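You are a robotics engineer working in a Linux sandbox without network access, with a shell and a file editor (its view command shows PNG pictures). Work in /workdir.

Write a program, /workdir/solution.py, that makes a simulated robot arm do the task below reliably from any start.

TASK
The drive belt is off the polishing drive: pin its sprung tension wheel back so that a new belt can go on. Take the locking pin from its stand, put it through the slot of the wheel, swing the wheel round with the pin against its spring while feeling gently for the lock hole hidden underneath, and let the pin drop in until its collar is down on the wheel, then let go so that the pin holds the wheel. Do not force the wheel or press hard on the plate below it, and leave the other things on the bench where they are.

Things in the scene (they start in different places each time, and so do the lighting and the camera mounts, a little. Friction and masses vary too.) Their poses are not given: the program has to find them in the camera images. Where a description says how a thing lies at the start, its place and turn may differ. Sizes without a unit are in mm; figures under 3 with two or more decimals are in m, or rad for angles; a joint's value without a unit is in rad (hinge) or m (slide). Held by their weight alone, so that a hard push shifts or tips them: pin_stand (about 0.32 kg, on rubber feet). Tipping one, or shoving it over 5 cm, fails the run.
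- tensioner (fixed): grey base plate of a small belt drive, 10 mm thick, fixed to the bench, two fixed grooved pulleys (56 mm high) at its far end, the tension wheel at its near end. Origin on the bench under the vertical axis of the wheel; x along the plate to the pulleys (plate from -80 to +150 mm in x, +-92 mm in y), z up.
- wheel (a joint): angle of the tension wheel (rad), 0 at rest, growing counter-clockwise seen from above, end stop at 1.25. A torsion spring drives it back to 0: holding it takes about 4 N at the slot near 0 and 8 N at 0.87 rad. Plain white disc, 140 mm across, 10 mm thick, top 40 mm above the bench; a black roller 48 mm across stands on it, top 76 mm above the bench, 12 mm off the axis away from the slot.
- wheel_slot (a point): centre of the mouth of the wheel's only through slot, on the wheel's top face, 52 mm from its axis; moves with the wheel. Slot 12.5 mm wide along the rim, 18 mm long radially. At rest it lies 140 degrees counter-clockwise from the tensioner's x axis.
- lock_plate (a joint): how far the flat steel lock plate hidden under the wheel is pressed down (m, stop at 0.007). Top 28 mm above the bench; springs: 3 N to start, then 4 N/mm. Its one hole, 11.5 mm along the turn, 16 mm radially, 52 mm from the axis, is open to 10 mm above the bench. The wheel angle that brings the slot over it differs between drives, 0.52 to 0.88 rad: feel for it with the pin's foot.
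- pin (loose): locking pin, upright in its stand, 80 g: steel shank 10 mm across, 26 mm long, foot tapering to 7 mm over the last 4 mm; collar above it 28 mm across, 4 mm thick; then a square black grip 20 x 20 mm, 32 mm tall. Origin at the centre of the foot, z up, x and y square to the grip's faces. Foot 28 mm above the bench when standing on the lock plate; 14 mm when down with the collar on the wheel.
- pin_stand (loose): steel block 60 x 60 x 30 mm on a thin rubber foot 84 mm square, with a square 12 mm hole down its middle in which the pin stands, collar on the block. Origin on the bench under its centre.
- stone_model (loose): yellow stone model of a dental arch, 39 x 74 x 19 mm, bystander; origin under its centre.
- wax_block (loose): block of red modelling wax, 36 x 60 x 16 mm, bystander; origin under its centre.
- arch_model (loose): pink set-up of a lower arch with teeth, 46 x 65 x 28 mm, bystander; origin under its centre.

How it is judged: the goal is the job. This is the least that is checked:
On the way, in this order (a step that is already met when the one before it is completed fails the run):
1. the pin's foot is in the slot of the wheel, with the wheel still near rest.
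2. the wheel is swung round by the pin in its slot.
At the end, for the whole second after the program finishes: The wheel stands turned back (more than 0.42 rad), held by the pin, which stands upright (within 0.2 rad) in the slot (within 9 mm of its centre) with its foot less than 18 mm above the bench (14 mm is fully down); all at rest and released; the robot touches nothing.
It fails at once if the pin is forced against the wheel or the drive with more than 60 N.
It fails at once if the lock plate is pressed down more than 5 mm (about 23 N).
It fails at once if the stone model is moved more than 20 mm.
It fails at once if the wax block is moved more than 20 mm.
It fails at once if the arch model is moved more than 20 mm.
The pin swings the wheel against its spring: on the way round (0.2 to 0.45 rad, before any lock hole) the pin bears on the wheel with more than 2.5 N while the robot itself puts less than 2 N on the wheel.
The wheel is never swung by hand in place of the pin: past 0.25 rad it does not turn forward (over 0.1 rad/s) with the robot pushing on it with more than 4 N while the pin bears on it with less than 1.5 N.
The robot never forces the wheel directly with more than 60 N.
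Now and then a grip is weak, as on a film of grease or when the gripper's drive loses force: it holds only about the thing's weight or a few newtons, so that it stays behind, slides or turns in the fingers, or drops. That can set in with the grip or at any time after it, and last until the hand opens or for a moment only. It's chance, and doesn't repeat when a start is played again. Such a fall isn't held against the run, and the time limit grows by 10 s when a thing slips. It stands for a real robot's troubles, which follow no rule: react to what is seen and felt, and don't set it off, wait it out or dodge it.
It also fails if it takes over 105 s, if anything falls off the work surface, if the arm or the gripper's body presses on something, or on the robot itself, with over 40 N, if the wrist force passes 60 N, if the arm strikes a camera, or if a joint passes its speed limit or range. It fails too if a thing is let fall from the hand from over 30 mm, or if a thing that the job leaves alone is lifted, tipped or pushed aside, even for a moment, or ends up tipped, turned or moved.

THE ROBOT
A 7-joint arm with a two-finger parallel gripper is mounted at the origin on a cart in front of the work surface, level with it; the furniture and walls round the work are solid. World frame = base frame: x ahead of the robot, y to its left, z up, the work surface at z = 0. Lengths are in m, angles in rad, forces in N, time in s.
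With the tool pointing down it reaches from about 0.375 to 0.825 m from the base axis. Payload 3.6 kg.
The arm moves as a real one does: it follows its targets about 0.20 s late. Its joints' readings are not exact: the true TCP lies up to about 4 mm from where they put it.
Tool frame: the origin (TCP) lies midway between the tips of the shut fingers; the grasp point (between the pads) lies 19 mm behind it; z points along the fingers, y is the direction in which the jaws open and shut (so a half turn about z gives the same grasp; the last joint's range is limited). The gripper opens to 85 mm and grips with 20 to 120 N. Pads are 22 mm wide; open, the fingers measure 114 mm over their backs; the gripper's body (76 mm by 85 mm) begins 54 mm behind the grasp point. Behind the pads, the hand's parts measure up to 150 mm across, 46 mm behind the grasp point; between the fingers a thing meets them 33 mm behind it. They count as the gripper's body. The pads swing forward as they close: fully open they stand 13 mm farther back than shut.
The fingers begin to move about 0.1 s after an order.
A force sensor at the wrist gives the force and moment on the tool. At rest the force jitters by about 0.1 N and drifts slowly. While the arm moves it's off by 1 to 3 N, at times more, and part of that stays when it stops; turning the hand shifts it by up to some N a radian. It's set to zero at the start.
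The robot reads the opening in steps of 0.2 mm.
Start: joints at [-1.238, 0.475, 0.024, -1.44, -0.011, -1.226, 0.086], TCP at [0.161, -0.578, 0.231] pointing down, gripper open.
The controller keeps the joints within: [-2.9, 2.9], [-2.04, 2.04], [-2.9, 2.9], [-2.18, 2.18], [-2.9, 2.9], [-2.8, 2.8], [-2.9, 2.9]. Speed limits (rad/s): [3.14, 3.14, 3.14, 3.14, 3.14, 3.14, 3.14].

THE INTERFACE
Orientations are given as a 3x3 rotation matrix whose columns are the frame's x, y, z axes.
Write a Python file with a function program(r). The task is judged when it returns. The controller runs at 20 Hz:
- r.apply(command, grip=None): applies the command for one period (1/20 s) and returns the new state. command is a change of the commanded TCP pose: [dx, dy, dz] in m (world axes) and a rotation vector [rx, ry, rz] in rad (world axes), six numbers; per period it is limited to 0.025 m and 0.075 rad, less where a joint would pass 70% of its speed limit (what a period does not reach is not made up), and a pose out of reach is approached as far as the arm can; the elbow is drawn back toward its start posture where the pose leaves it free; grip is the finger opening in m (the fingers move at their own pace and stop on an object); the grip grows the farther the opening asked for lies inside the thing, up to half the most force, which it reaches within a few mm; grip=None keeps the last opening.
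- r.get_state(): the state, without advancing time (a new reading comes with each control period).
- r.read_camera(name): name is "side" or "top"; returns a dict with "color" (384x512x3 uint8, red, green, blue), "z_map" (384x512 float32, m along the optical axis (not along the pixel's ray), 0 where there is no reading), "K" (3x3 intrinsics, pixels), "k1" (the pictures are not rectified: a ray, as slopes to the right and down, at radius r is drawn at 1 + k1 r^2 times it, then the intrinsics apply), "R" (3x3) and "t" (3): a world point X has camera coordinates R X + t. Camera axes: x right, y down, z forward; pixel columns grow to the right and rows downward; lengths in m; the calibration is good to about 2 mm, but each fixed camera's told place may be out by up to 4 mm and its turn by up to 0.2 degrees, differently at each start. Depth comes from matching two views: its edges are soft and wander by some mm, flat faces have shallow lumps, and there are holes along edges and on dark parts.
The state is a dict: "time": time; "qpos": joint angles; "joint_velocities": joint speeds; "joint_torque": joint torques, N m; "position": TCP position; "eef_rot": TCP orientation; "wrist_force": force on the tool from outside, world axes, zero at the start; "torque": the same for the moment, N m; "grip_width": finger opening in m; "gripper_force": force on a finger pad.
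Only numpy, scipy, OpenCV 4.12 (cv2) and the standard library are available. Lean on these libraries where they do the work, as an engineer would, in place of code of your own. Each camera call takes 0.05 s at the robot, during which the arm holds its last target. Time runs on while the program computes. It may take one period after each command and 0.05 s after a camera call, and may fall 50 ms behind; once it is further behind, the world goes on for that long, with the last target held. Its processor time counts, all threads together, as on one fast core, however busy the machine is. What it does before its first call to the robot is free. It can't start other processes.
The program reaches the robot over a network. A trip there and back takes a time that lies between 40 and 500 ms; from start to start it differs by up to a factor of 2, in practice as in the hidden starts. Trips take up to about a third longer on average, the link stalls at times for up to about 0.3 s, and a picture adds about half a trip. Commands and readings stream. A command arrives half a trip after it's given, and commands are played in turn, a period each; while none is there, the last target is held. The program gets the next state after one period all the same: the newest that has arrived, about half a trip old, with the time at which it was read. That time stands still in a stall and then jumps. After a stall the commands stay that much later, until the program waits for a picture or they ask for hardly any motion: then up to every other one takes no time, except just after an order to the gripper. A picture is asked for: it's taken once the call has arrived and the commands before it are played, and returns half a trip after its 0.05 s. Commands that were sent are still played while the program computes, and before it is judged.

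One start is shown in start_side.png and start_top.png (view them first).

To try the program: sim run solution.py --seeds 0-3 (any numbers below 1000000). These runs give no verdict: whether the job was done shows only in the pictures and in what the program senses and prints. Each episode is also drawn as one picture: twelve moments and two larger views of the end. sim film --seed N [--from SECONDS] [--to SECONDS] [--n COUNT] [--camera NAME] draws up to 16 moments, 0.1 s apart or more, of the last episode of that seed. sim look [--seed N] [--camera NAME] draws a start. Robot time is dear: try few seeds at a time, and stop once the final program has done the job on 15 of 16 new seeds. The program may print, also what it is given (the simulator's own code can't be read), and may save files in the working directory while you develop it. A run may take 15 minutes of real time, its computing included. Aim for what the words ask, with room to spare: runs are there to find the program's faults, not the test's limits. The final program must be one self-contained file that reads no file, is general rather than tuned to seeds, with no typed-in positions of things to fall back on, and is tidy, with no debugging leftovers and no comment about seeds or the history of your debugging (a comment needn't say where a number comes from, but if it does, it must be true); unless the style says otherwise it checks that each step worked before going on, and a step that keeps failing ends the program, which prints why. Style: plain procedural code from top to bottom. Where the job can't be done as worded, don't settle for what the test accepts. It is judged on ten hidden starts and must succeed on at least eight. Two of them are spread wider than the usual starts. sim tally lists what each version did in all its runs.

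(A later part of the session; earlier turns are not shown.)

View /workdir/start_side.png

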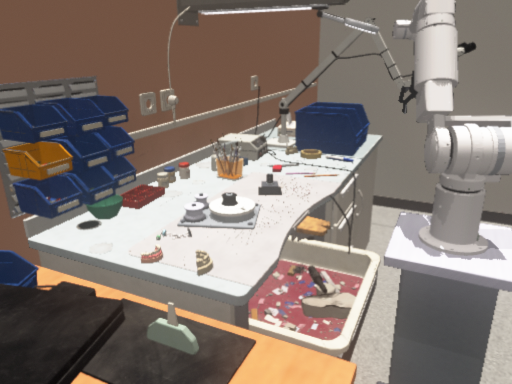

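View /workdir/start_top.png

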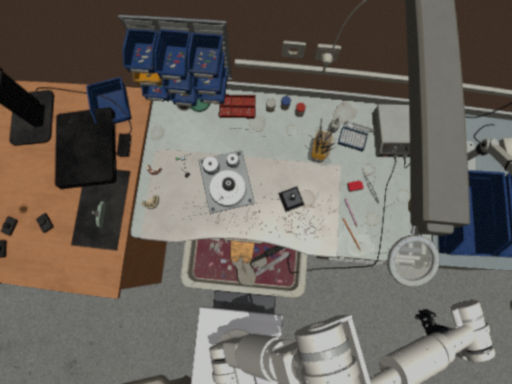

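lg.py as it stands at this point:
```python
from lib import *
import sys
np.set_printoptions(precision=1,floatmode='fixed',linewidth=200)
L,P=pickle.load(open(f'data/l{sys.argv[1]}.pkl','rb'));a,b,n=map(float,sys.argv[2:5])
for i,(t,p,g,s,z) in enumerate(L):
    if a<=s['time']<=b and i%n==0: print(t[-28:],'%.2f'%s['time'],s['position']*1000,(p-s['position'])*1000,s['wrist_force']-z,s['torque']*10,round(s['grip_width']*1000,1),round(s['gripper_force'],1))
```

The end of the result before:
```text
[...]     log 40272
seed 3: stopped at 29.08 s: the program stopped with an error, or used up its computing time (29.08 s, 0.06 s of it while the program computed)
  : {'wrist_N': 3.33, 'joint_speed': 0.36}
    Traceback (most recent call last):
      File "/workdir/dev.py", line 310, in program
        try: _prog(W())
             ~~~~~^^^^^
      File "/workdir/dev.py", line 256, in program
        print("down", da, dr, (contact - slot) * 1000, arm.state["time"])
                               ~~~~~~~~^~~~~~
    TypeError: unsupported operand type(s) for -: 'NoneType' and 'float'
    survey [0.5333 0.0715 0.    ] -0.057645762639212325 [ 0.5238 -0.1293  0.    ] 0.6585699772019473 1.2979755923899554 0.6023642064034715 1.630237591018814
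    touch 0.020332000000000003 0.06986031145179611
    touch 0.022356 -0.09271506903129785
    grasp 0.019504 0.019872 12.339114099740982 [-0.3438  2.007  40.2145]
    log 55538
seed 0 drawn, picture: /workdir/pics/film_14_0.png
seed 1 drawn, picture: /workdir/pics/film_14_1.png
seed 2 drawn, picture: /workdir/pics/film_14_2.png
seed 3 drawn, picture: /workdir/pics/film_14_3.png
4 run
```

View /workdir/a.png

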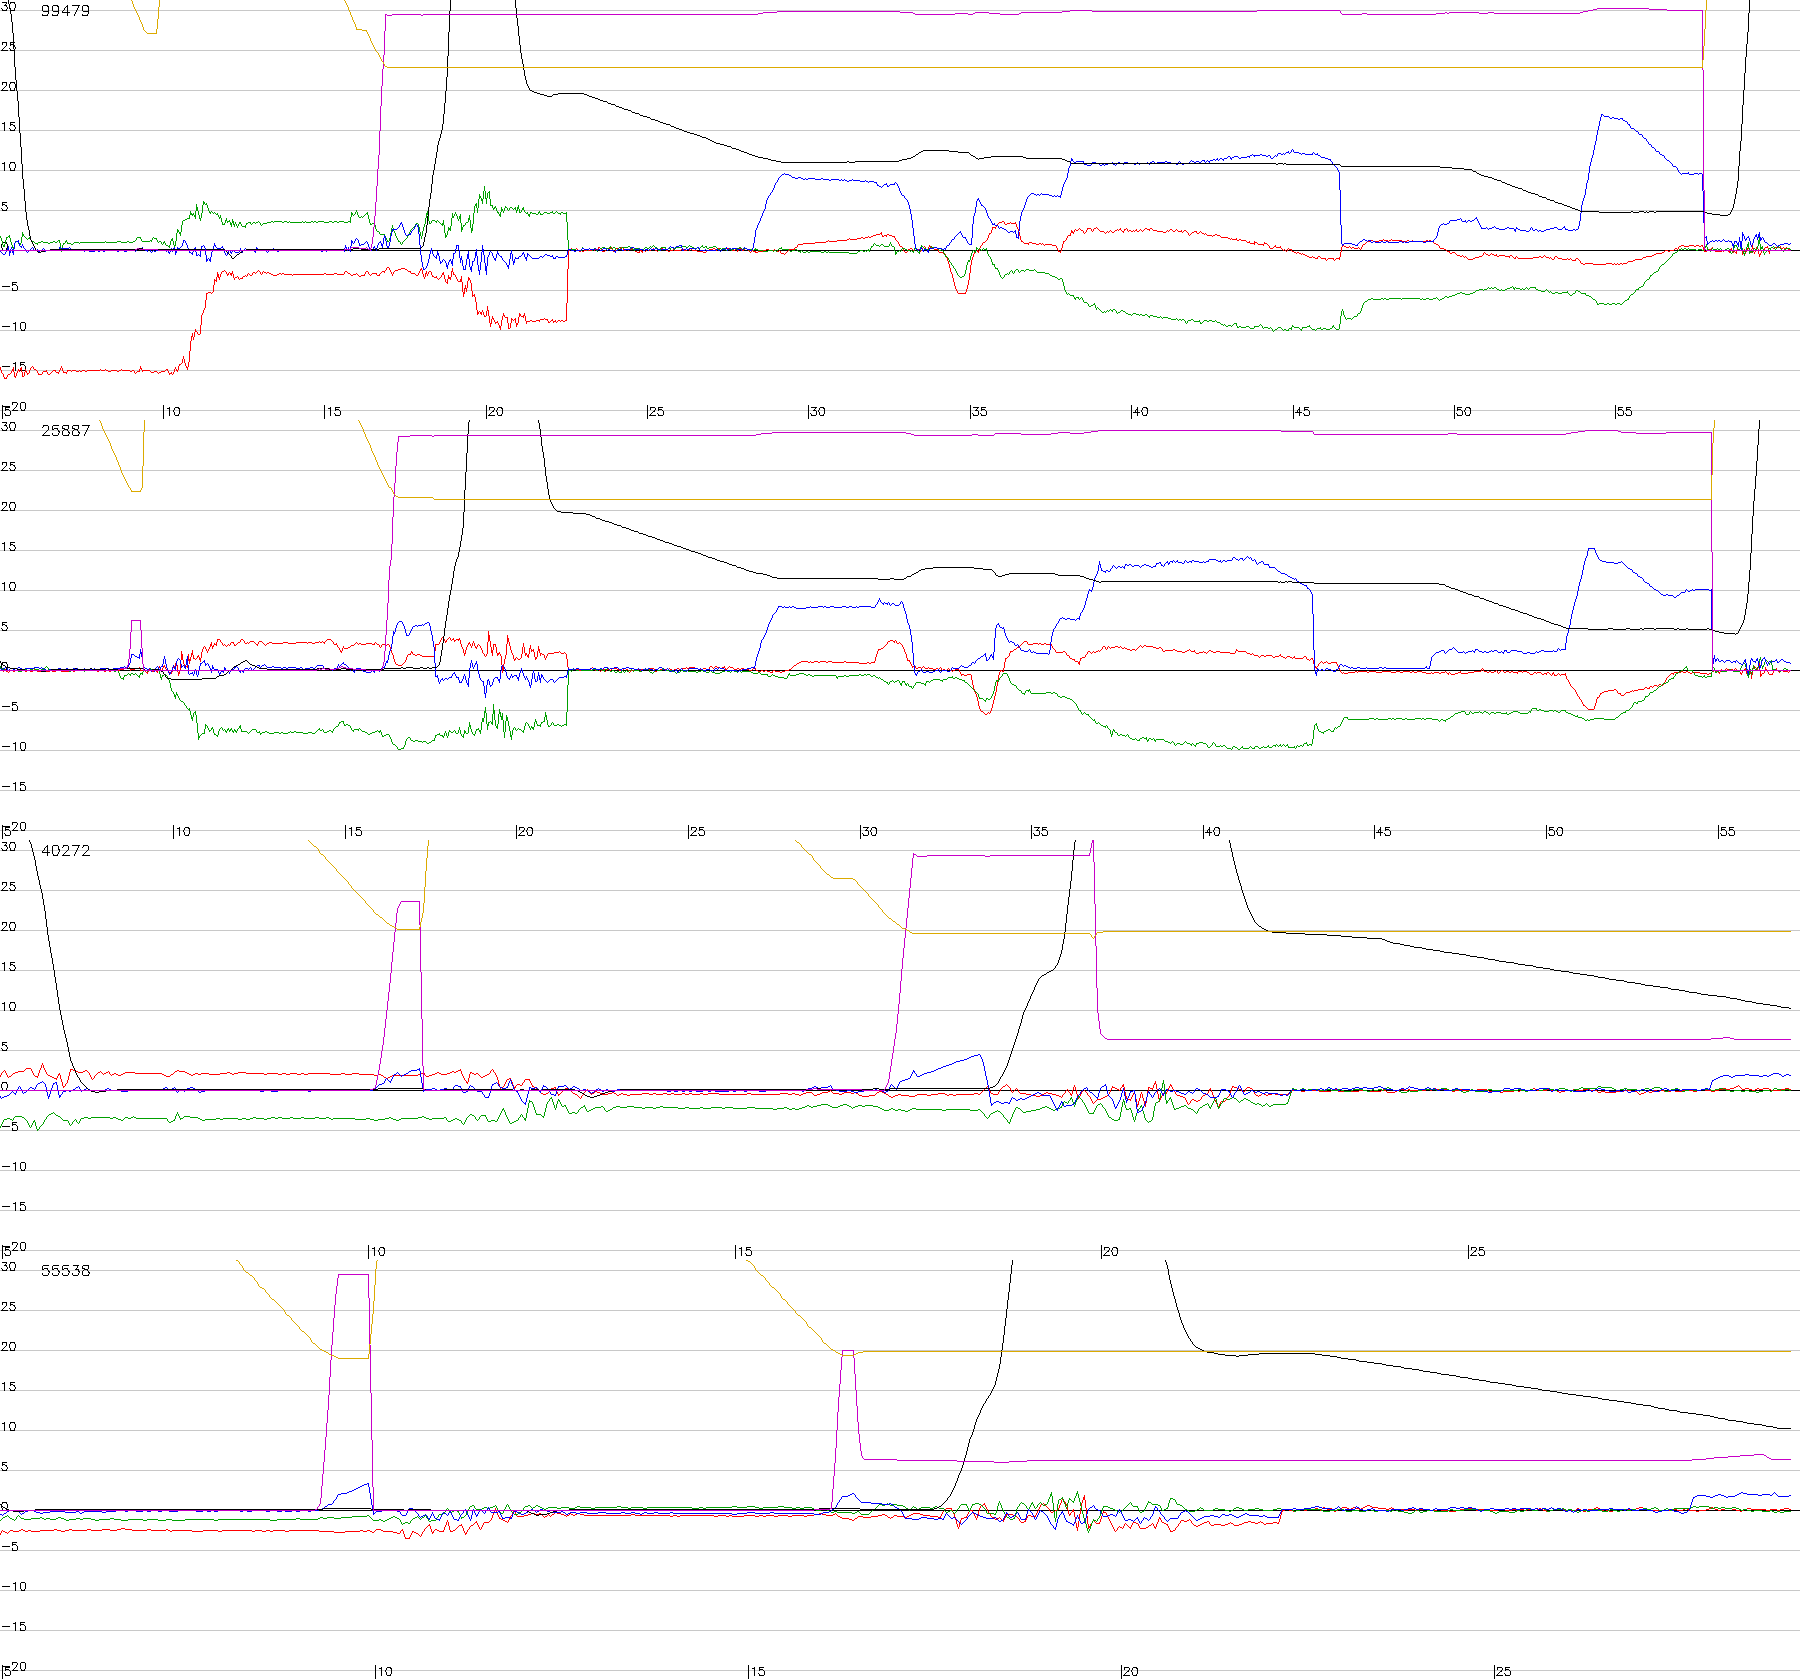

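```bash
cd /workdir; python3 lg.py 99479 27.5 39 3; echo; python3 lg.py 99479 45.5 59 4; python3 lg.py 40272 18 21 2
```

View /workdir/pics/film_14_0.png

```text
probe 27.61 [553.0 114.0  65.8] [-0.1 -0.0 -1.7] [ 0.1 -0.0  0.2] [-1.3  2.9  0.7] 22.8 58.9
probe 27.75 [553.0 114.0  65.3] [-0.0 -0.0 -1.7] [-0.0 -0.2  0.2] [-1.3  3.0  0.6] 22.8 58.9
probe 27.91 [553.0 114.0  64.9] [-0.1 -0.0 -1.7] [ 0.2 -0.3  0.0] [-1.1  2.9  0.7] 22.8 58.9
probe 28.06 [553.0 114.0  64.4] [-0.1  0.0 -1.7] [ 0.1 -0.2  0.3] [-1.2  3.0  0.7] 22.8 58.9
probe 28.21 [553.0 114.0  64.0] [-0.1 -0.0 -1.7] [-0.1  0.1  0.1] [-1.3  3.0  0.8] 22.8 58.9
probe 28.34 [553.0 114.0  63.6] [-0.1 -0.0 -1.7] [-0.1  0.1  0.4] [-1.2  2.9  0.7] 22.8 58.9
probe 28.42 [553.1 114.0  63.5] [-0.1 -0.0 -2.1] [-0.3  0.0  2.3] [-0.9  3.5  0.7] 22.8 58.9
probe 28.42 [553.1 114.0  63.5] [-0.1 -0.0 -2.5] [-0.3  0.0  2.3] [-0.9  3.5  0.7] 22.8 58.9
probe 28.81 [553.0 114.0  62.6] [-0.1  0.0  0.2] [0.1 0.1 6.7] [-0.7  3.3  0.7] 22.8 59.4
move 28.95 [553.0 114.0  62.4] [-0.1  0.0  1.4] [-0.0  0.3  7.6] [-0.8  3.5  0.8] 22.8 59.4
move 29.10 [553.0 114.0  62.1] [-0.1 -0.0  2.7] [-0.1  0.1  8.6] [-0.9  3.8  0.8] 22.8 59.5
settle/hold 29.26 [553.1 114.0  61.8] [-0.1 -0.0  3.0] [-0.5 -0.0  9.4] [-1.0  4.3  0.7] 22.8 59.6
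settle/hold 29.40 [553.0 114.1  61.8] [-0.0 -0.1  3.0] [-0.1  0.0  9.5] [-0.5  3.2  0.6] 22.8 59.7
settle/hold 29.55 [553.0 114.0  61.9] [-0.0 -0.0  2.9] [0.1 0.1 9.1] [-0.7  3.2  0.6] 22.8 59.7
settle/hold 29.69 [552.9 114.0  61.9] [ 0.0 -0.0  2.9] [ 0.4 -0.0  8.9] [-0.9  2.6  0.7] 22.8 59.7
settle 29.84 [552.9 114.0  61.9] [ 0.1 -0.1  2.9] [0.7 0.1 9.0] [-0.6  1.8  0.7] 22.8 59.6
settle 30.00 [552.8 114.0  61.9] [ 0.1 -0.1  2.9] [0.8 0.2 8.9] [-0.6  1.6  0.6] 22.8 59.6
settle 30.15 [552.8 114.0  61.9] [ 0.1 -0.0  2.9] [0.8 0.1 9.0] [-0.5  1.4  0.7] 22.8 59.6
settle 30.15 [552.8 114.0  61.9] [ 0.1 -0.0  2.9] [0.8 0.1 9.0] [-0.5  1.4  0.7] 22.8 59.6
settle 30.46 [552.8 114.0  61.9] [ 0.2 -0.0  2.9] [1.0 0.2 8.9] [-0.4  1.2  0.7] 22.8 59.6
settle 30.61 [552.8 114.0  62.0] [0.1 0.0 2.9] [1.1 0.2 8.8] [-0.4  1.1  0.7] 22.8 59.6
settle 30.76 [552.8 114.0  62.0] [0.2 0.0 2.8] [1.1 0.3 8.8] [-0.5  0.9  0.7] 22.8 59.6
settle 30.91 [552.8 114.0  62.0] [ 0.2 -0.0  2.9] [1.1 0.2 8.8] [-0.4  0.8  0.7] 22.8 59.6
settle 31.06 [552.7 114.0  62.0] [ 0.2 -0.0  2.8] [1.2 0.2 8.8] [-0.3  0.7  0.7] 22.8 59.6
settle 31.21 [552.8 114.0  62.0] [ 0.2 -0.0  2.8] [1.2 0.2 8.7] [-0.3  0.6  0.6] 22.8 59.6
probe 31.35 [552.8 114.0  62.0] [-0.3  0.3  2.8] [1.4 0.3 8.7] [-0.3  0.5  0.7] 22.8 59.6
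probe 31.51 [552.7 114.0  62.0] [-0.8  0.6  2.8] [1.4 0.3 8.7] [-0.3  0.4  0.7] 22.8 59.6
probe 31.66 [552.7 114.0  62.0] [-1.3  1.0  2.8] [ 1.5 -0.1  8.6] [-1.1  0.1  0.7] 22.8 59.6
probe 31.81 [552.7 114.0  62.0] [-1.8  1.3  2.8] [1.5 0.0 8.7] [-1.0  0.0  0.7] 22.8 59.5
probe 31.95 [552.7 114.0  62.1] [-2.2  1.6  2.8] [1.6 0.1 8.5] [-0.7 -0.2  0.7] 22.8 59.6
probe 32.11 [552.6 114.1  62.1] [-2.7  1.9  2.7] [ 1.8 -0.9  8.4] [-3.1 -0.4  0.7] 22.8 59.6
probe 32.26 [552.1 114.4  62.2] [-2.7  1.9  2.6] [ 1.9 -0.6  7.9] [-2.6 -0.8  0.7] 22.8 59.5
probe 32.41 [551.6 114.8  62.2] [ 0.6 -0.3  2.6] [ 1.8 -0.5  8.2] [-2.6 -0.6  0.7] 22.8 59.5
probe 32.56 [551.1 115.1  62.2] [ 1.6 -0.9  2.6] [ 1.8 -0.7  8.1] [-2.6 -0.7  0.7] 22.8 59.5
probe 32.71 [551.0 115.2  62.2] [ 2.2 -1.4  2.6] [ 1.6 -0.4  8.2] [-1.8 -0.1  0.7] 22.8 59.5
probe 32.86 [551.1 115.1  62.3] [ 2.6 -1.7  2.5] [0.8 0.0 7.6] [-0.5  1.4  0.6] 22.8 59.5
probe 32.99 [551.2 115.1  62.5] [ 3.0 -2.0  2.3] [-0.0 -0.1  6.8] [-0.6  3.0  0.7] 22.8 59.4
probe 33.15 [551.3 115.2  62.8] [ 3.4 -2.3  2.0] [0.1 0.1 5.8] [-0.8  3.6  0.7] 22.8 59.4
probe 33.29 [551.4 115.2  63.5] [ 3.8 -2.7  1.4] [-0.0  0.3  2.3] [-1.2  3.4  0.7] 22.8 59.0
probe 33.46 [552.7 115.2  64.2] [ 3.0 -3.1  0.6] [ 0.1  0.3 -0.0] [-1.4  3.0  0.7] 22.8 58.8
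probe 33.60 [554.2 113.8  64.8] [ 2.0 -2.0  0.1] [ 0.3 -0.3 -0.2] [-1.4  3.0  0.7] 22.8 58.8
probe 33.76 [555.1 112.4  64.8] [ 1.6 -0.9  0.1] [ 0.2 -0.1 -0.3] [-1.0  2.9  0.8] 22.8 58.8
probe 33.90 [555.8 112.0  64.8] [ 1.4 -0.9  0.0] [ 0.2 -0.3  0.2] [-1.3  3.0  0.7] 22.8 58.8
probe 34.05 [556.3 111.7  64.8] [ 1.4 -0.9  0.0] [-0.0 -0.2  0.1] [-1.3  3.2  0.7] 22.8 58.8
probe 34.21 [556.4 111.7  64.8] [ 1.9 -1.2  0.0] [-0.3  0.1  0.1] [-0.9  3.5  0.8] 22.8 58.9
probe 34.35 [556.5 111.6  64.8] [ 2.2 -1.4  0.1] [-1.2  1.1  0.6] [1.4 5.8 0.7] 22.8 58.9
probe 34.51 [556.8 111.6  64.6] [-0.1 -0.1  0.2] [-3.0  2.2  1.3] [3.9 9.6 0.6] 22.8 58.9
move 34.66 [557.1 111.5  64.5] [-1.3  0.6 -0.2] [-4.9  3.6  2.0] [ 6.6 13.5  0.6] 22.8 59.0
move 34.81 [557.1 111.4  64.4] [-2.7  1.5 -0.9] [-5.1  3.7  1.7] [ 6.9 14.5  0.6] 22.8 59.0
probe 34.94 [557.1 111.5  64.5] [-2.9  1.2 -1.0] [-4.8  2.5  1.3] [ 4.3 13.7  0.7] 22.8 59.0
probe 35.10 [557.0 112.3  63.7] [-3.1  0.1 -0.3] [-1.3  0.7  0.7] [1.0 7.0 0.6] 22.8 59.0
probe 35.26 [556.6 112.4  62.9] [-2.9 -0.3  0.5] [ 0.0 -0.3  6.0] [-0.5  3.2  0.7] 22.8 59.3
probe 35.41 [556.5 112.4  62.9] [-3.0 -0.7  0.5] [0.5 0.0 5.6] [-0.8  2.0  0.7] 22.8 59.4
probe 35.56 [555.6 112.1  63.1] [-2.4 -0.8  0.3] [ 1.1 -0.3  5.0] [-0.8  1.1  0.7] 22.8 59.3
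probe 35.71 [555.0 112.1  63.4] [-2.1 -1.2  0.1] [2.3 1.0 3.5] [ 1.4 -2.0  0.7] 22.8 59.2
move 35.86 [554.5 112.2  63.4] [-0.4  0.4 -0.1] [2.9 2.0 3.1] [ 3.2 -3.8  0.7] 22.8 59.1
move 36.01 [554.0 112.2  63.5] [ 0.1  0.4 -0.9] [3.7 3.0 2.8] [ 5.7 -5.0  0.6] 22.8 59.0
settle/hold 36.15 [553.4 112.0  63.4] [ 0.7  0.6 -1.2] [3.5 2.8 2.5] [ 5.3 -5.0  0.6] 22.8 59.0
settle/hold 36.31 [553.1 112.2  63.4] [ 1.0  0.4 -1.2] [3.7 2.4 2.4] [ 4.4 -4.6  0.6] 22.8 59.0
settle/hold 36.46 [553.0 112.2  63.5] [ 1.1  0.4 -1.2] [3.6 2.3 2.4] [ 4.2 -4.5  0.6] 22.8 59.0
settle/hold 36.60 [553.3 112.4  63.5] [ 0.8  0.2 -1.2] [2.1 2.6 3.3] [ 4.2 -0.9  0.5] 22.8 59.1
settle 36.74 [553.6 112.6  63.1] [ 0.4  0.0 -0.9] [1.0 2.6 5.5] [4.5 0.9 0.6] 22.8 59.4
settle 36.91 [553.8 112.7  62.8] [ 0.3 -0.1 -0.6] [1.1 2.4 6.8] [4.4 1.3 0.5] 22.8 59.5
 37.05 [553.8 112.7  62.8] [ 0.2 -0.2 -0.6] [1.0 2.4 7.0] [4.2 1.4 0.6] 22.8 59.5
 37.21 [553.8 112.7  62.8] [-0.2 -0.8 -0.6] [1.0 2.7 6.9] [4.9 1.5 0.6] 22.8 59.5
 37.35 [553.8 112.7  62.8] [-0.6 -1.5 -0.6] [0.9 2.8 6.9] [5.1 1.5 0.6] 22.8 59.5
 37.51 [553.8 112.7  62.8] [-1.2 -2.5 -0.6] [1.0 3.0 6.8] [5.6 1.5 0.5] 22.8 59.5
 37.66 [553.8 112.6  62.8] [-2.0 -3.9 -0.6] [0.9 3.3 6.8] [6.6 1.6 0.5] 22.8 59.5
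 37.81 [553.9 112.6  62.8] [-2.8 -5.5 -0.6] [0.2 3.7 6.7] [7.1 2.8 0.6] 22.8 59.5
 37.96 [553.9 112.5  62.6] [-3.6 -7.0 -0.3] [1.5 4.2 8.1] [8.5 0.8 0.6] 22.8 59.6
 38.11 [553.6 111.8  62.0] [-3.9 -8.0  0.2] [ 2.3  5.2 10.0] [10.9 -1.7  0.5] 22.8 59.7
 38.25 [553.1 110.6  61.7] [-4.1 -8.5  0.6] [ 2.6  5.5 11.1] [11.9 -2.8  0.5] 22.8 59.8
 38.41 [552.4 109.0  61.7] [-3.9 -8.6  0.6] [ 3.0  5.7 11.1] [12.4 -2.8  0.5] 22.8 59.8
 38.56 [551.8 107.4  61.7] [-3.8 -8.8  0.5] [ 2.8  6.2 11.1] [12.4 -2.9  0.5] 22.8 59.8
 38.71 [551.1 105.8  61.6] [-3.6 -8.9  0.6] [ 3.2  6.5 10.6] [13.1 -3.1  0.5] 22.8 59.8
 38.86 [550.7 104.3  61.7] [-3.4 -8.7  0.5] [ 2.9  6.7 11.0] [13.6 -3.3  0.5] 22.8 59.7

 45.51 [548.4  82.3  61.4] [-1.3 -7.4  0.8] [ 0.0  9.5 12.0] [20.7  3.2  0.4] 22.8 59.9
 45.71 [548.4  81.9  61.4] [-1.3 -7.5  0.8] [-0.2  9.9 12.2] [21.2  3.5  0.5] 22.8 59.9
 45.91 [548.5  81.2  61.4] [-1.2 -7.4  0.8] [-0.1  9.7 11.7] [20.9  3.7  0.5] 22.8 59.9
 46.10 [548.6  80.7  61.4] [-1.2 -7.5  0.8] [-0.4 10.0 11.4] [21.3  4.0  0.5] 22.8 59.9
 46.30 [548.6  80.1  61.4] [-1.1 -7.5  0.9] [-0.2  9.5 10.7] [20.7  4.1  0.4] 22.8 59.8
 46.51 [548.7  79.4  61.4] [-1.0 -7.4  0.9] [-0.4  9.9  9.7] [20.5  4.0  0.5] 22.8 59.8
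move 46.71 [548.1  77.9  60.9] [-0.6 -5.1  1.3] [1.0 8.6 0.8] [17.1  0.6  0.5] 22.8 59.0
move 46.90 [548.2  77.3  60.9] [-1.3 -1.3  1.3] [1.0 8.5 0.7] [17.0  1.2  0.5] 22.8 59.0
settle/hold 47.10 [548.1  77.3  60.9] [-1.3 -1.3  1.3] [1.0 7.9 0.8] [15.9  0.9  0.5] 22.8 58.9
settle/hold 47.29 [547.7  78.2  60.8] [-0.9 -2.3  1.4] [1.4 6.3 1.2] [12.5  0.1  0.5] 22.8 59.0
settle/hold 47.49 [547.7  78.3  60.8] [-0.9 -2.3  1.4] [1.7 5.9 0.9] [11.7 -0.6  0.5] 22.8 59.0
settle 47.71 [547.7  78.3  60.8] [-0.9 -2.3  1.4] [1.6 6.0 1.0] [11.7 -0.8  0.6] 22.8 59.0
settle 47.90 [547.7  78.3  60.8] [-0.9 -2.3  1.4] [1.7 6.0 0.9] [11.7 -0.8  0.6] 22.8 59.0
settle 48.11 [547.7  78.3  60.8] [-0.9 -2.3  1.4] [1.8 6.0 1.0] [11.6 -0.7  0.6] 22.8 59.0
settle 48.31 [547.7  78.3  60.8] [-0.9 -2.3  1.4] [1.7 6.0 0.9] [11.7 -0.7  0.5] 22.8 59.0
settle 48.50 [547.7  78.3  60.9] [-0.9 -2.3  1.4] [1.6 5.9 1.0] [11.8 -0.5  0.6] 22.8 59.0
settle 48.71 [547.7  78.3  60.8] [-0.9 -2.3  1.4] [1.6 5.9 1.1] [11.7 -0.5  0.5] 22.8 59.0
settle 48.90 [547.7  78.3  60.8] [-0.9 -2.3  1.4] [1.6 6.0 1.1] [11.8 -0.5  0.6] 22.8 59.0
probe 49.10 [547.7  78.3  60.8] [-0.9 -2.3  1.1] [1.7 6.1 1.0] [11.7 -0.5  0.5] 22.8 59.0
probe 49.30 [547.7  78.3  60.8] [-0.8 -2.3  0.5] [1.7 6.0 1.1] [11.8 -0.5  0.5] 22.8 59.0
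probe 49.51 [547.8  78.3  60.8] [-0.9 -2.3 -0.1] [1.2 5.9 1.6] [11.7  0.7  0.5] 22.8 59.0
probe 49.71 [547.8  78.3  60.7] [-0.9 -2.3 -0.6] [0.7 6.0 3.3] [11.8  1.6  0.5] 22.8 59.2
probe 49.91 [547.8  78.3  60.6] [-0.9 -2.3 -1.0] [0.3 5.8 3.5] [11.2  2.6  0.5] 22.8 59.3
probe 50.11 [547.8  78.3  60.4] [-0.9 -2.3 -1.5] [0.0 5.5 3.7] [10.7  3.4  0.6] 22.8 59.3
probe 50.30 [547.9  78.2  60.3] [-1.0 -2.3 -2.0] [-0.2  5.5  3.6] [10.8  4.0  0.5] 22.8 59.3
probe 50.51 [547.9  78.2  60.1] [-1.0 -2.2 -2.4] [-0.7  5.6  3.7] [10.7  4.7  0.6] 22.8 59.3
probe 50.71 [547.9  78.0  59.6] [-1.1 -2.0 -2.4] [-0.5  5.2  3.9] [9.8 4.3 0.6] 22.8 59.3
probe 50.91 [547.8  77.9  58.7] [-1.0 -1.9 -2.2] [-0.4  5.0  2.7] [9.5 3.2 0.6] 22.8 59.2
probe 51.11 [547.7  77.7  58.2] [-0.9 -1.8 -2.3] [-0.2  4.8  2.6] [9.2 3.4 0.5] 22.8 59.3
probe 51.31 [547.7  77.7  57.7] [-0.8 -1.7 -2.4] [-0.2  4.8  3.0] [9.0 3.7 0.5] 22.8 59.2
probe 51.51 [547.6  77.7  57.1] [-0.8 -1.7 -2.3] [-0.2  5.0  2.6] [9.1 3.8 0.5] 22.8 59.2
probe 51.71 [547.6  77.7  56.5] [-0.7 -1.7 -2.3] [-0.3  4.9  2.8] [9.0 3.9 0.5] 22.8 59.2
probe 51.91 [547.6  77.6  55.9] [-0.7 -1.7 -2.3] [-0.6  5.0  2.6] [9.1 4.1 0.6] 22.8 59.2
probe 52.11 [547.6  77.6  55.3] [-0.7 -1.6 -2.3] [-0.6  5.0  2.5] [9.1 4.3 0.5] 22.8 59.2
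probe 52.31 [547.6  77.6  54.7] [-0.7 -1.7 -2.3] [-0.6  4.8  2.4] [9.3 4.2 0.5] 22.8 59.2
probe 52.50 [547.5  77.6  54.1] [-0.7 -1.7 -2.3] [-0.6  4.8  2.5] [9.5 4.3 0.5] 22.8 59.2
probe 52.71 [547.6  77.6  53.5] [-0.7 -1.6 -2.3] [-0.4  5.2  2.4] [9.6 4.3 0.5] 22.8 59.2
probe 52.90 [547.5  77.6  52.9] [-0.7 -1.6 -2.3] [-0.5  5.0  2.5] [9.9 4.3 0.5] 22.8 59.2
probe 53.10 [547.6  77.6  52.3] [-0.7 -1.6 -2.3] [-0.7  5.5  2.7] [10.1  4.5  0.5] 22.8 59.2
probe 53.30 [547.6  77.6  51.7] [-0.7 -1.6 -2.3] [-0.6  5.5  2.6] [10.3  4.5  0.4] 22.8 59.2
probe 53.51 [547.6  77.6  51.0] [-0.7 -1.6 -2.3] [-0.7  5.4  2.6] [9.9 4.5 0.5] 22.8 59.2
probe 53.71 [547.6  77.6  50.4] [-0.7 -1.7 -2.3] [-0.8  5.6  2.5] [10.1  4.5  0.5] 22.8 59.2
probe 53.90 [547.6  77.6  49.9] [-0.7 -1.6 -2.3] [-0.7  5.2  2.7] [9.8 4.4 0.5] 22.8 59.2
probe 54.11 [547.6  77.6  49.7] [-0.8 -1.7 -2.7] [-1.1  5.6  7.1] [10.2  5.8  0.5] 22.8 59.7
probe 54.31 [547.6  77.6  49.6] [-0.8 -1.7  0.0] [-1.2  6.1 11.3] [10.8  5.9  0.4] 22.8 60.0
settle/hold 54.50 [547.6  77.6  49.5] [-0.8 -1.6  0.1] [-1.2  6.9 14.7] [12.0  6.2  0.4] 22.8 60.3
settle/hold 54.71 [547.6  77.7  49.4] [-0.7 -1.7  0.2] [-1.2  7.0 16.7] [12.0  5.9  0.4] 22.8 60.4
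settle/hold 54.91 [547.6  77.6  49.5] [-0.8 -1.7  0.1] [-1.0  6.9 16.4] [12.0  5.8  0.4] 22.8 60.4
probe 55.11 [547.6  77.6  49.5] [-0.8 -1.3  0.1] [-1.1  6.9 16.5] [12.1  5.9  0.4] 22.8 60.4
probe 55.31 [547.6  77.6  49.5] [-0.9 -0.9  0.1] [-1.0  6.6 16.2] [11.5  5.7  0.4] 22.8 60.4
probe 55.50 [547.6  77.7  49.5] [-1.0 -0.5  0.1] [-0.9  6.0 15.6] [10.3  5.6  0.3] 22.8 60.4
probe 55.71 [547.6  77.7  49.5] [-1.0 -0.2  0.1] [-0.8  5.1 14.8] [8.6 5.2 0.3] 22.8 60.4
probe 55.91 [547.6  77.8  49.5] [-1.1  0.1  0.1] [-0.6  4.5 14.1] [7.1 4.9 0.4] 22.8 60.3
probe 56.11 [547.6  77.9  49.5] [-1.1  0.4  0.1] [-0.5  3.6 13.2] [5.2 4.5 0.6] 22.8 60.2
probe 56.31 [547.6  77.9  49.5] [-1.2  0.8  0.1] [-0.2  2.7 12.4] [3.6 4.1 0.5] 22.8 60.1
probe 56.51 [547.6  78.0  49.5] [-1.3  1.2  0.1] [-0.1  1.9 11.8] [2.0 3.8 0.6] 22.8 60.0
probe 56.70 [547.6  78.0  49.5] [-1.4  1.5  0.1] [-0.0  1.3 11.2] [0.4 3.5 0.7] 22.8 60.0
settle/hold 56.91 [547.6  78.1  49.6] [-1.1 -0.2  0.1] [ 0.2  0.4 10.4] [-1.3  3.2  0.6] 22.8 59.9
settle/hold 57.10 [547.6  78.1  49.6] [-1.1 -0.2  0.1] [ 0.6 -0.2  9.4] [-2.4  2.2  0.8] 22.8 59.8
settle/hold 57.30 [547.6  78.1  49.6] [-1.1 -0.3  0.0] [ 0.5 -0.2  9.6] [-2.1  2.2  0.7] 22.8 59.8
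hold 57.51 [547.6  78.1  49.6] [-1.1 -0.2  0.0] [ 0.5 -0.0  9.5] [-2.0  2.3  0.5] 22.8 59.9
hold 57.71 [547.6  78.1  49.5] [-1.0 -0.3  0.1] [ 0.5 -0.1  9.5] [-2.1  2.3  0.6] 22.8 59.9
hold 57.91 [546.9  77.9  49.1] [-0.4 -0.1  0.5] [ 0.0 -0.0  0.6] [-1.2  3.0  0.7] 41.2 0.0
hold 58.09 [546.5  77.3  48.9] [-0.0  0.6  0.7] [ 0.0 -0.1  1.1] [-1.3  3.1  0.8] 45.1 0.0
move 58.30 [546.3  77.0  48.7] [0.2 0.8 1.4] [-0.2 -0.2  1.0] [-1.3  3.0  0.7] 45.1 0.0
move 58.51 [546.2  77.4  48.7] [ 0.3  0.5 14.3] [-0.1 -0.2  1.1] [-1.2  3.0  0.7] 45.1 0.0
move 58.71 [545.8  77.5  50.8] [ 0.7  0.4 37.8] [-0.3  0.3  0.4] [-1.2  2.9  0.8] 45.1 0.0
move 58.91 [544.2  77.4  63.7] [ 2.4  0.4 54.5] [ 1.3 -0.2  1.6] [-1.3  3.1  0.7] 45.1 0.0
grasp_pin/settle/hold 18.07 [521.6 391.5  40.4] [-0.2 -0.8 -0.2] [-0.3  2.5  3.6] [ 0.2  0.2 -0.2] 19.5 58.6
move 18.17 [521.6 391.5  40.4] [-0.1 -0.8  0.9] [-0.3  2.5  3.9] [ 0.3  0.2 -0.3] 19.5 58.6
move 18.26 [521.6 391.5  40.4] [-0.1 -0.8  4.2] [-0.2  2.6  4.2] [ 0.2  0.1 -0.3] 19.5 58.6
move 18.37 [521.6 391.6  40.4] [-0.1 -0.9  9.1] [-0.2  2.5  4.5] [ 0.2  0.1 -0.3] 19.5 58.6
move 18.48 [521.5 391.4  40.4] [-0.0 -0.7 14.8] [0.9 3.4 0.9] [ 1.2 -1.6 -0.1] 19.5 58.5
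move 18.57 [520.6 390.6  40.9] [ 0.8  0.1 20.1] [-0.3  2.8 -1.5] [-0.1 -0.1 -0.2] 19.5 58.6
move 18.67 [520.2 390.3  43.4] [ 1.3  0.4 22.4] [ 0.5  2.9 -1.7] [ 2.3 -1.0 -0.1] 19.5 58.6
move 18.77 [519.5 389.3  47.8] [ 2.0  1.4 21.3] [ 0.7  4.1 -1.7] [ 1.5 -0.9 -0.1] 19.5 58.6
move 18.87 [520.0 389.4  53.2] [ 1.5  1.3 17.0] [ 0.4  2.2 -1.4] [-0.1 -0.1 -0.2] 19.5 58.6
move 18.97 [520.7 389.9  59.2] [ 0.7  0.8 17.4] [-0.1  2.8 -1.2] [-0.1 -0.2 -0.1] 19.5 58.6
move 18.97 [520.7 389.9  59.2] [ 0.7  0.8 34.3] [-0.1  2.8 -1.2] [-0.1 -0.2 -0.1] 19.5 58.6
move 19.17 [521.3 390.4  67.5] [ 0.2  0.3 48.3] [-0.5  2.6 -0.3] [-0.1 -0.2 -0.1] 19.5 58.6
move 19.27 [521.3 390.5  69.2] [ 0.1  0.2 67.0] [-0.1  2.0 -0.7] [-0.2 -0.2 -0.1] 19.5 58.6
move 19.38 [521.2 390.5  70.0] [ 0.3  0.2 78.3] [-0.2  2.6 -1.6] [-0.1 -0.2 -0.1] 19.5 58.6
move 19.48 [521.0 390.3  74.4] [ 0.5 -1.1 75.6] [-0.7  2.2 -1.5] [-0.1 -0.1 -0.0] 19.5 58.6
move 19.57 [521.1 390.5  85.1] [  0.5 -12.4  64.9] [ 0.3  1.6 -2.0] [-0.2 -0.1 -0.1] 19.5 58.6
move 19.66 [521.5 390.8 101.4] [  0.4 -34.2  48.6] [ 0.8  2.0 -1.7] [-0.1 -0.1 -0.1] 19.5 58.6
move 19.77 [521.9 391.1 124.0] [  0.3 -64.3  26.0] [0.3 1.5 0.0] [-0.1 -0.1 -0.1] 19.5 58.6
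move 19.87 [522.1 391.2 138.1] [  0.6 -99.9  11.9] [-0.5  3.0 -0.2] [-0.1 -0.3 -0.1] 19.5 58.6
move 19.98 [521.7 389.7 146.0] [   1.5 -136.4    4.0] [-0.9  2.1 -1.0] [ 0.1  0.2 -0.1] 19.7 20.4
move 20.07 [522.4 383.8 149.9] [   1.2 -167.6    0.1] [-0.5  2.6  0.7] [ 0.3 -0.2 -0.2] 19.9 12.9
move 20.18 [522.1 367.4 150.2] [   1.9 -184.1   -0.2] [ 0.9  3.6 -1.1] [ 0.5 -0.0 -0.1] 19.9 12.7
move 20.27 [522.9 342.6 150.6] [   1.4 -185.3   -0.6] [ 0.5  3.7 -1.4] [ 0.4 -0.1 -0.1] 19.9 12.7
move 20.37 [523.9 314.1 150.9] [   0.7 -173.3   -0.9] [-0.7  2.6 -1.6] [ 0.2 -0.1 -0.1] 19.9 12.7
move 20.48 [525.0 275.9 151.2] [  -0.4 -140.7   -1.2] [ 0.5  3.9 -0.1] [ 0.0 -0.1 -0.2] 19.9 12.7
move 20.57 [525.8 242.3 151.3] [  -1.1 -107.1   -2.5] [ 0.1  1.9 -2.5] [-0.3 -0.2 -0.1] 19.9 12.7
move 20.67 [526.6 206.6 151.4] [ -2.0 -71.4  -6.1] [ 1.3  3.9 -0.3] [-0.3 -0.1 -0.2] 19.9 12.7
move 20.77 [528.0 172.6 151.5] [ -3.4 -37.5 -11.9] [ 1.5  1.4 -0.3] [-1.9 -0.6 -0.2] 19.9 12.7
move 20.87 [526.3 150.5 151.5] [ -1.7 -15.4 -19.1] [-0.7 -1.0 -0.6] [-1.4 -0.1 -0.1] 19.9 12.7
move 20.97 [525.7 140.4 150.8] [ -1.1  -5.3 -27.0] [ 0.9  0.8 -0.2] [-0.8 -0.2 -0.1] 19.9 12.7
```

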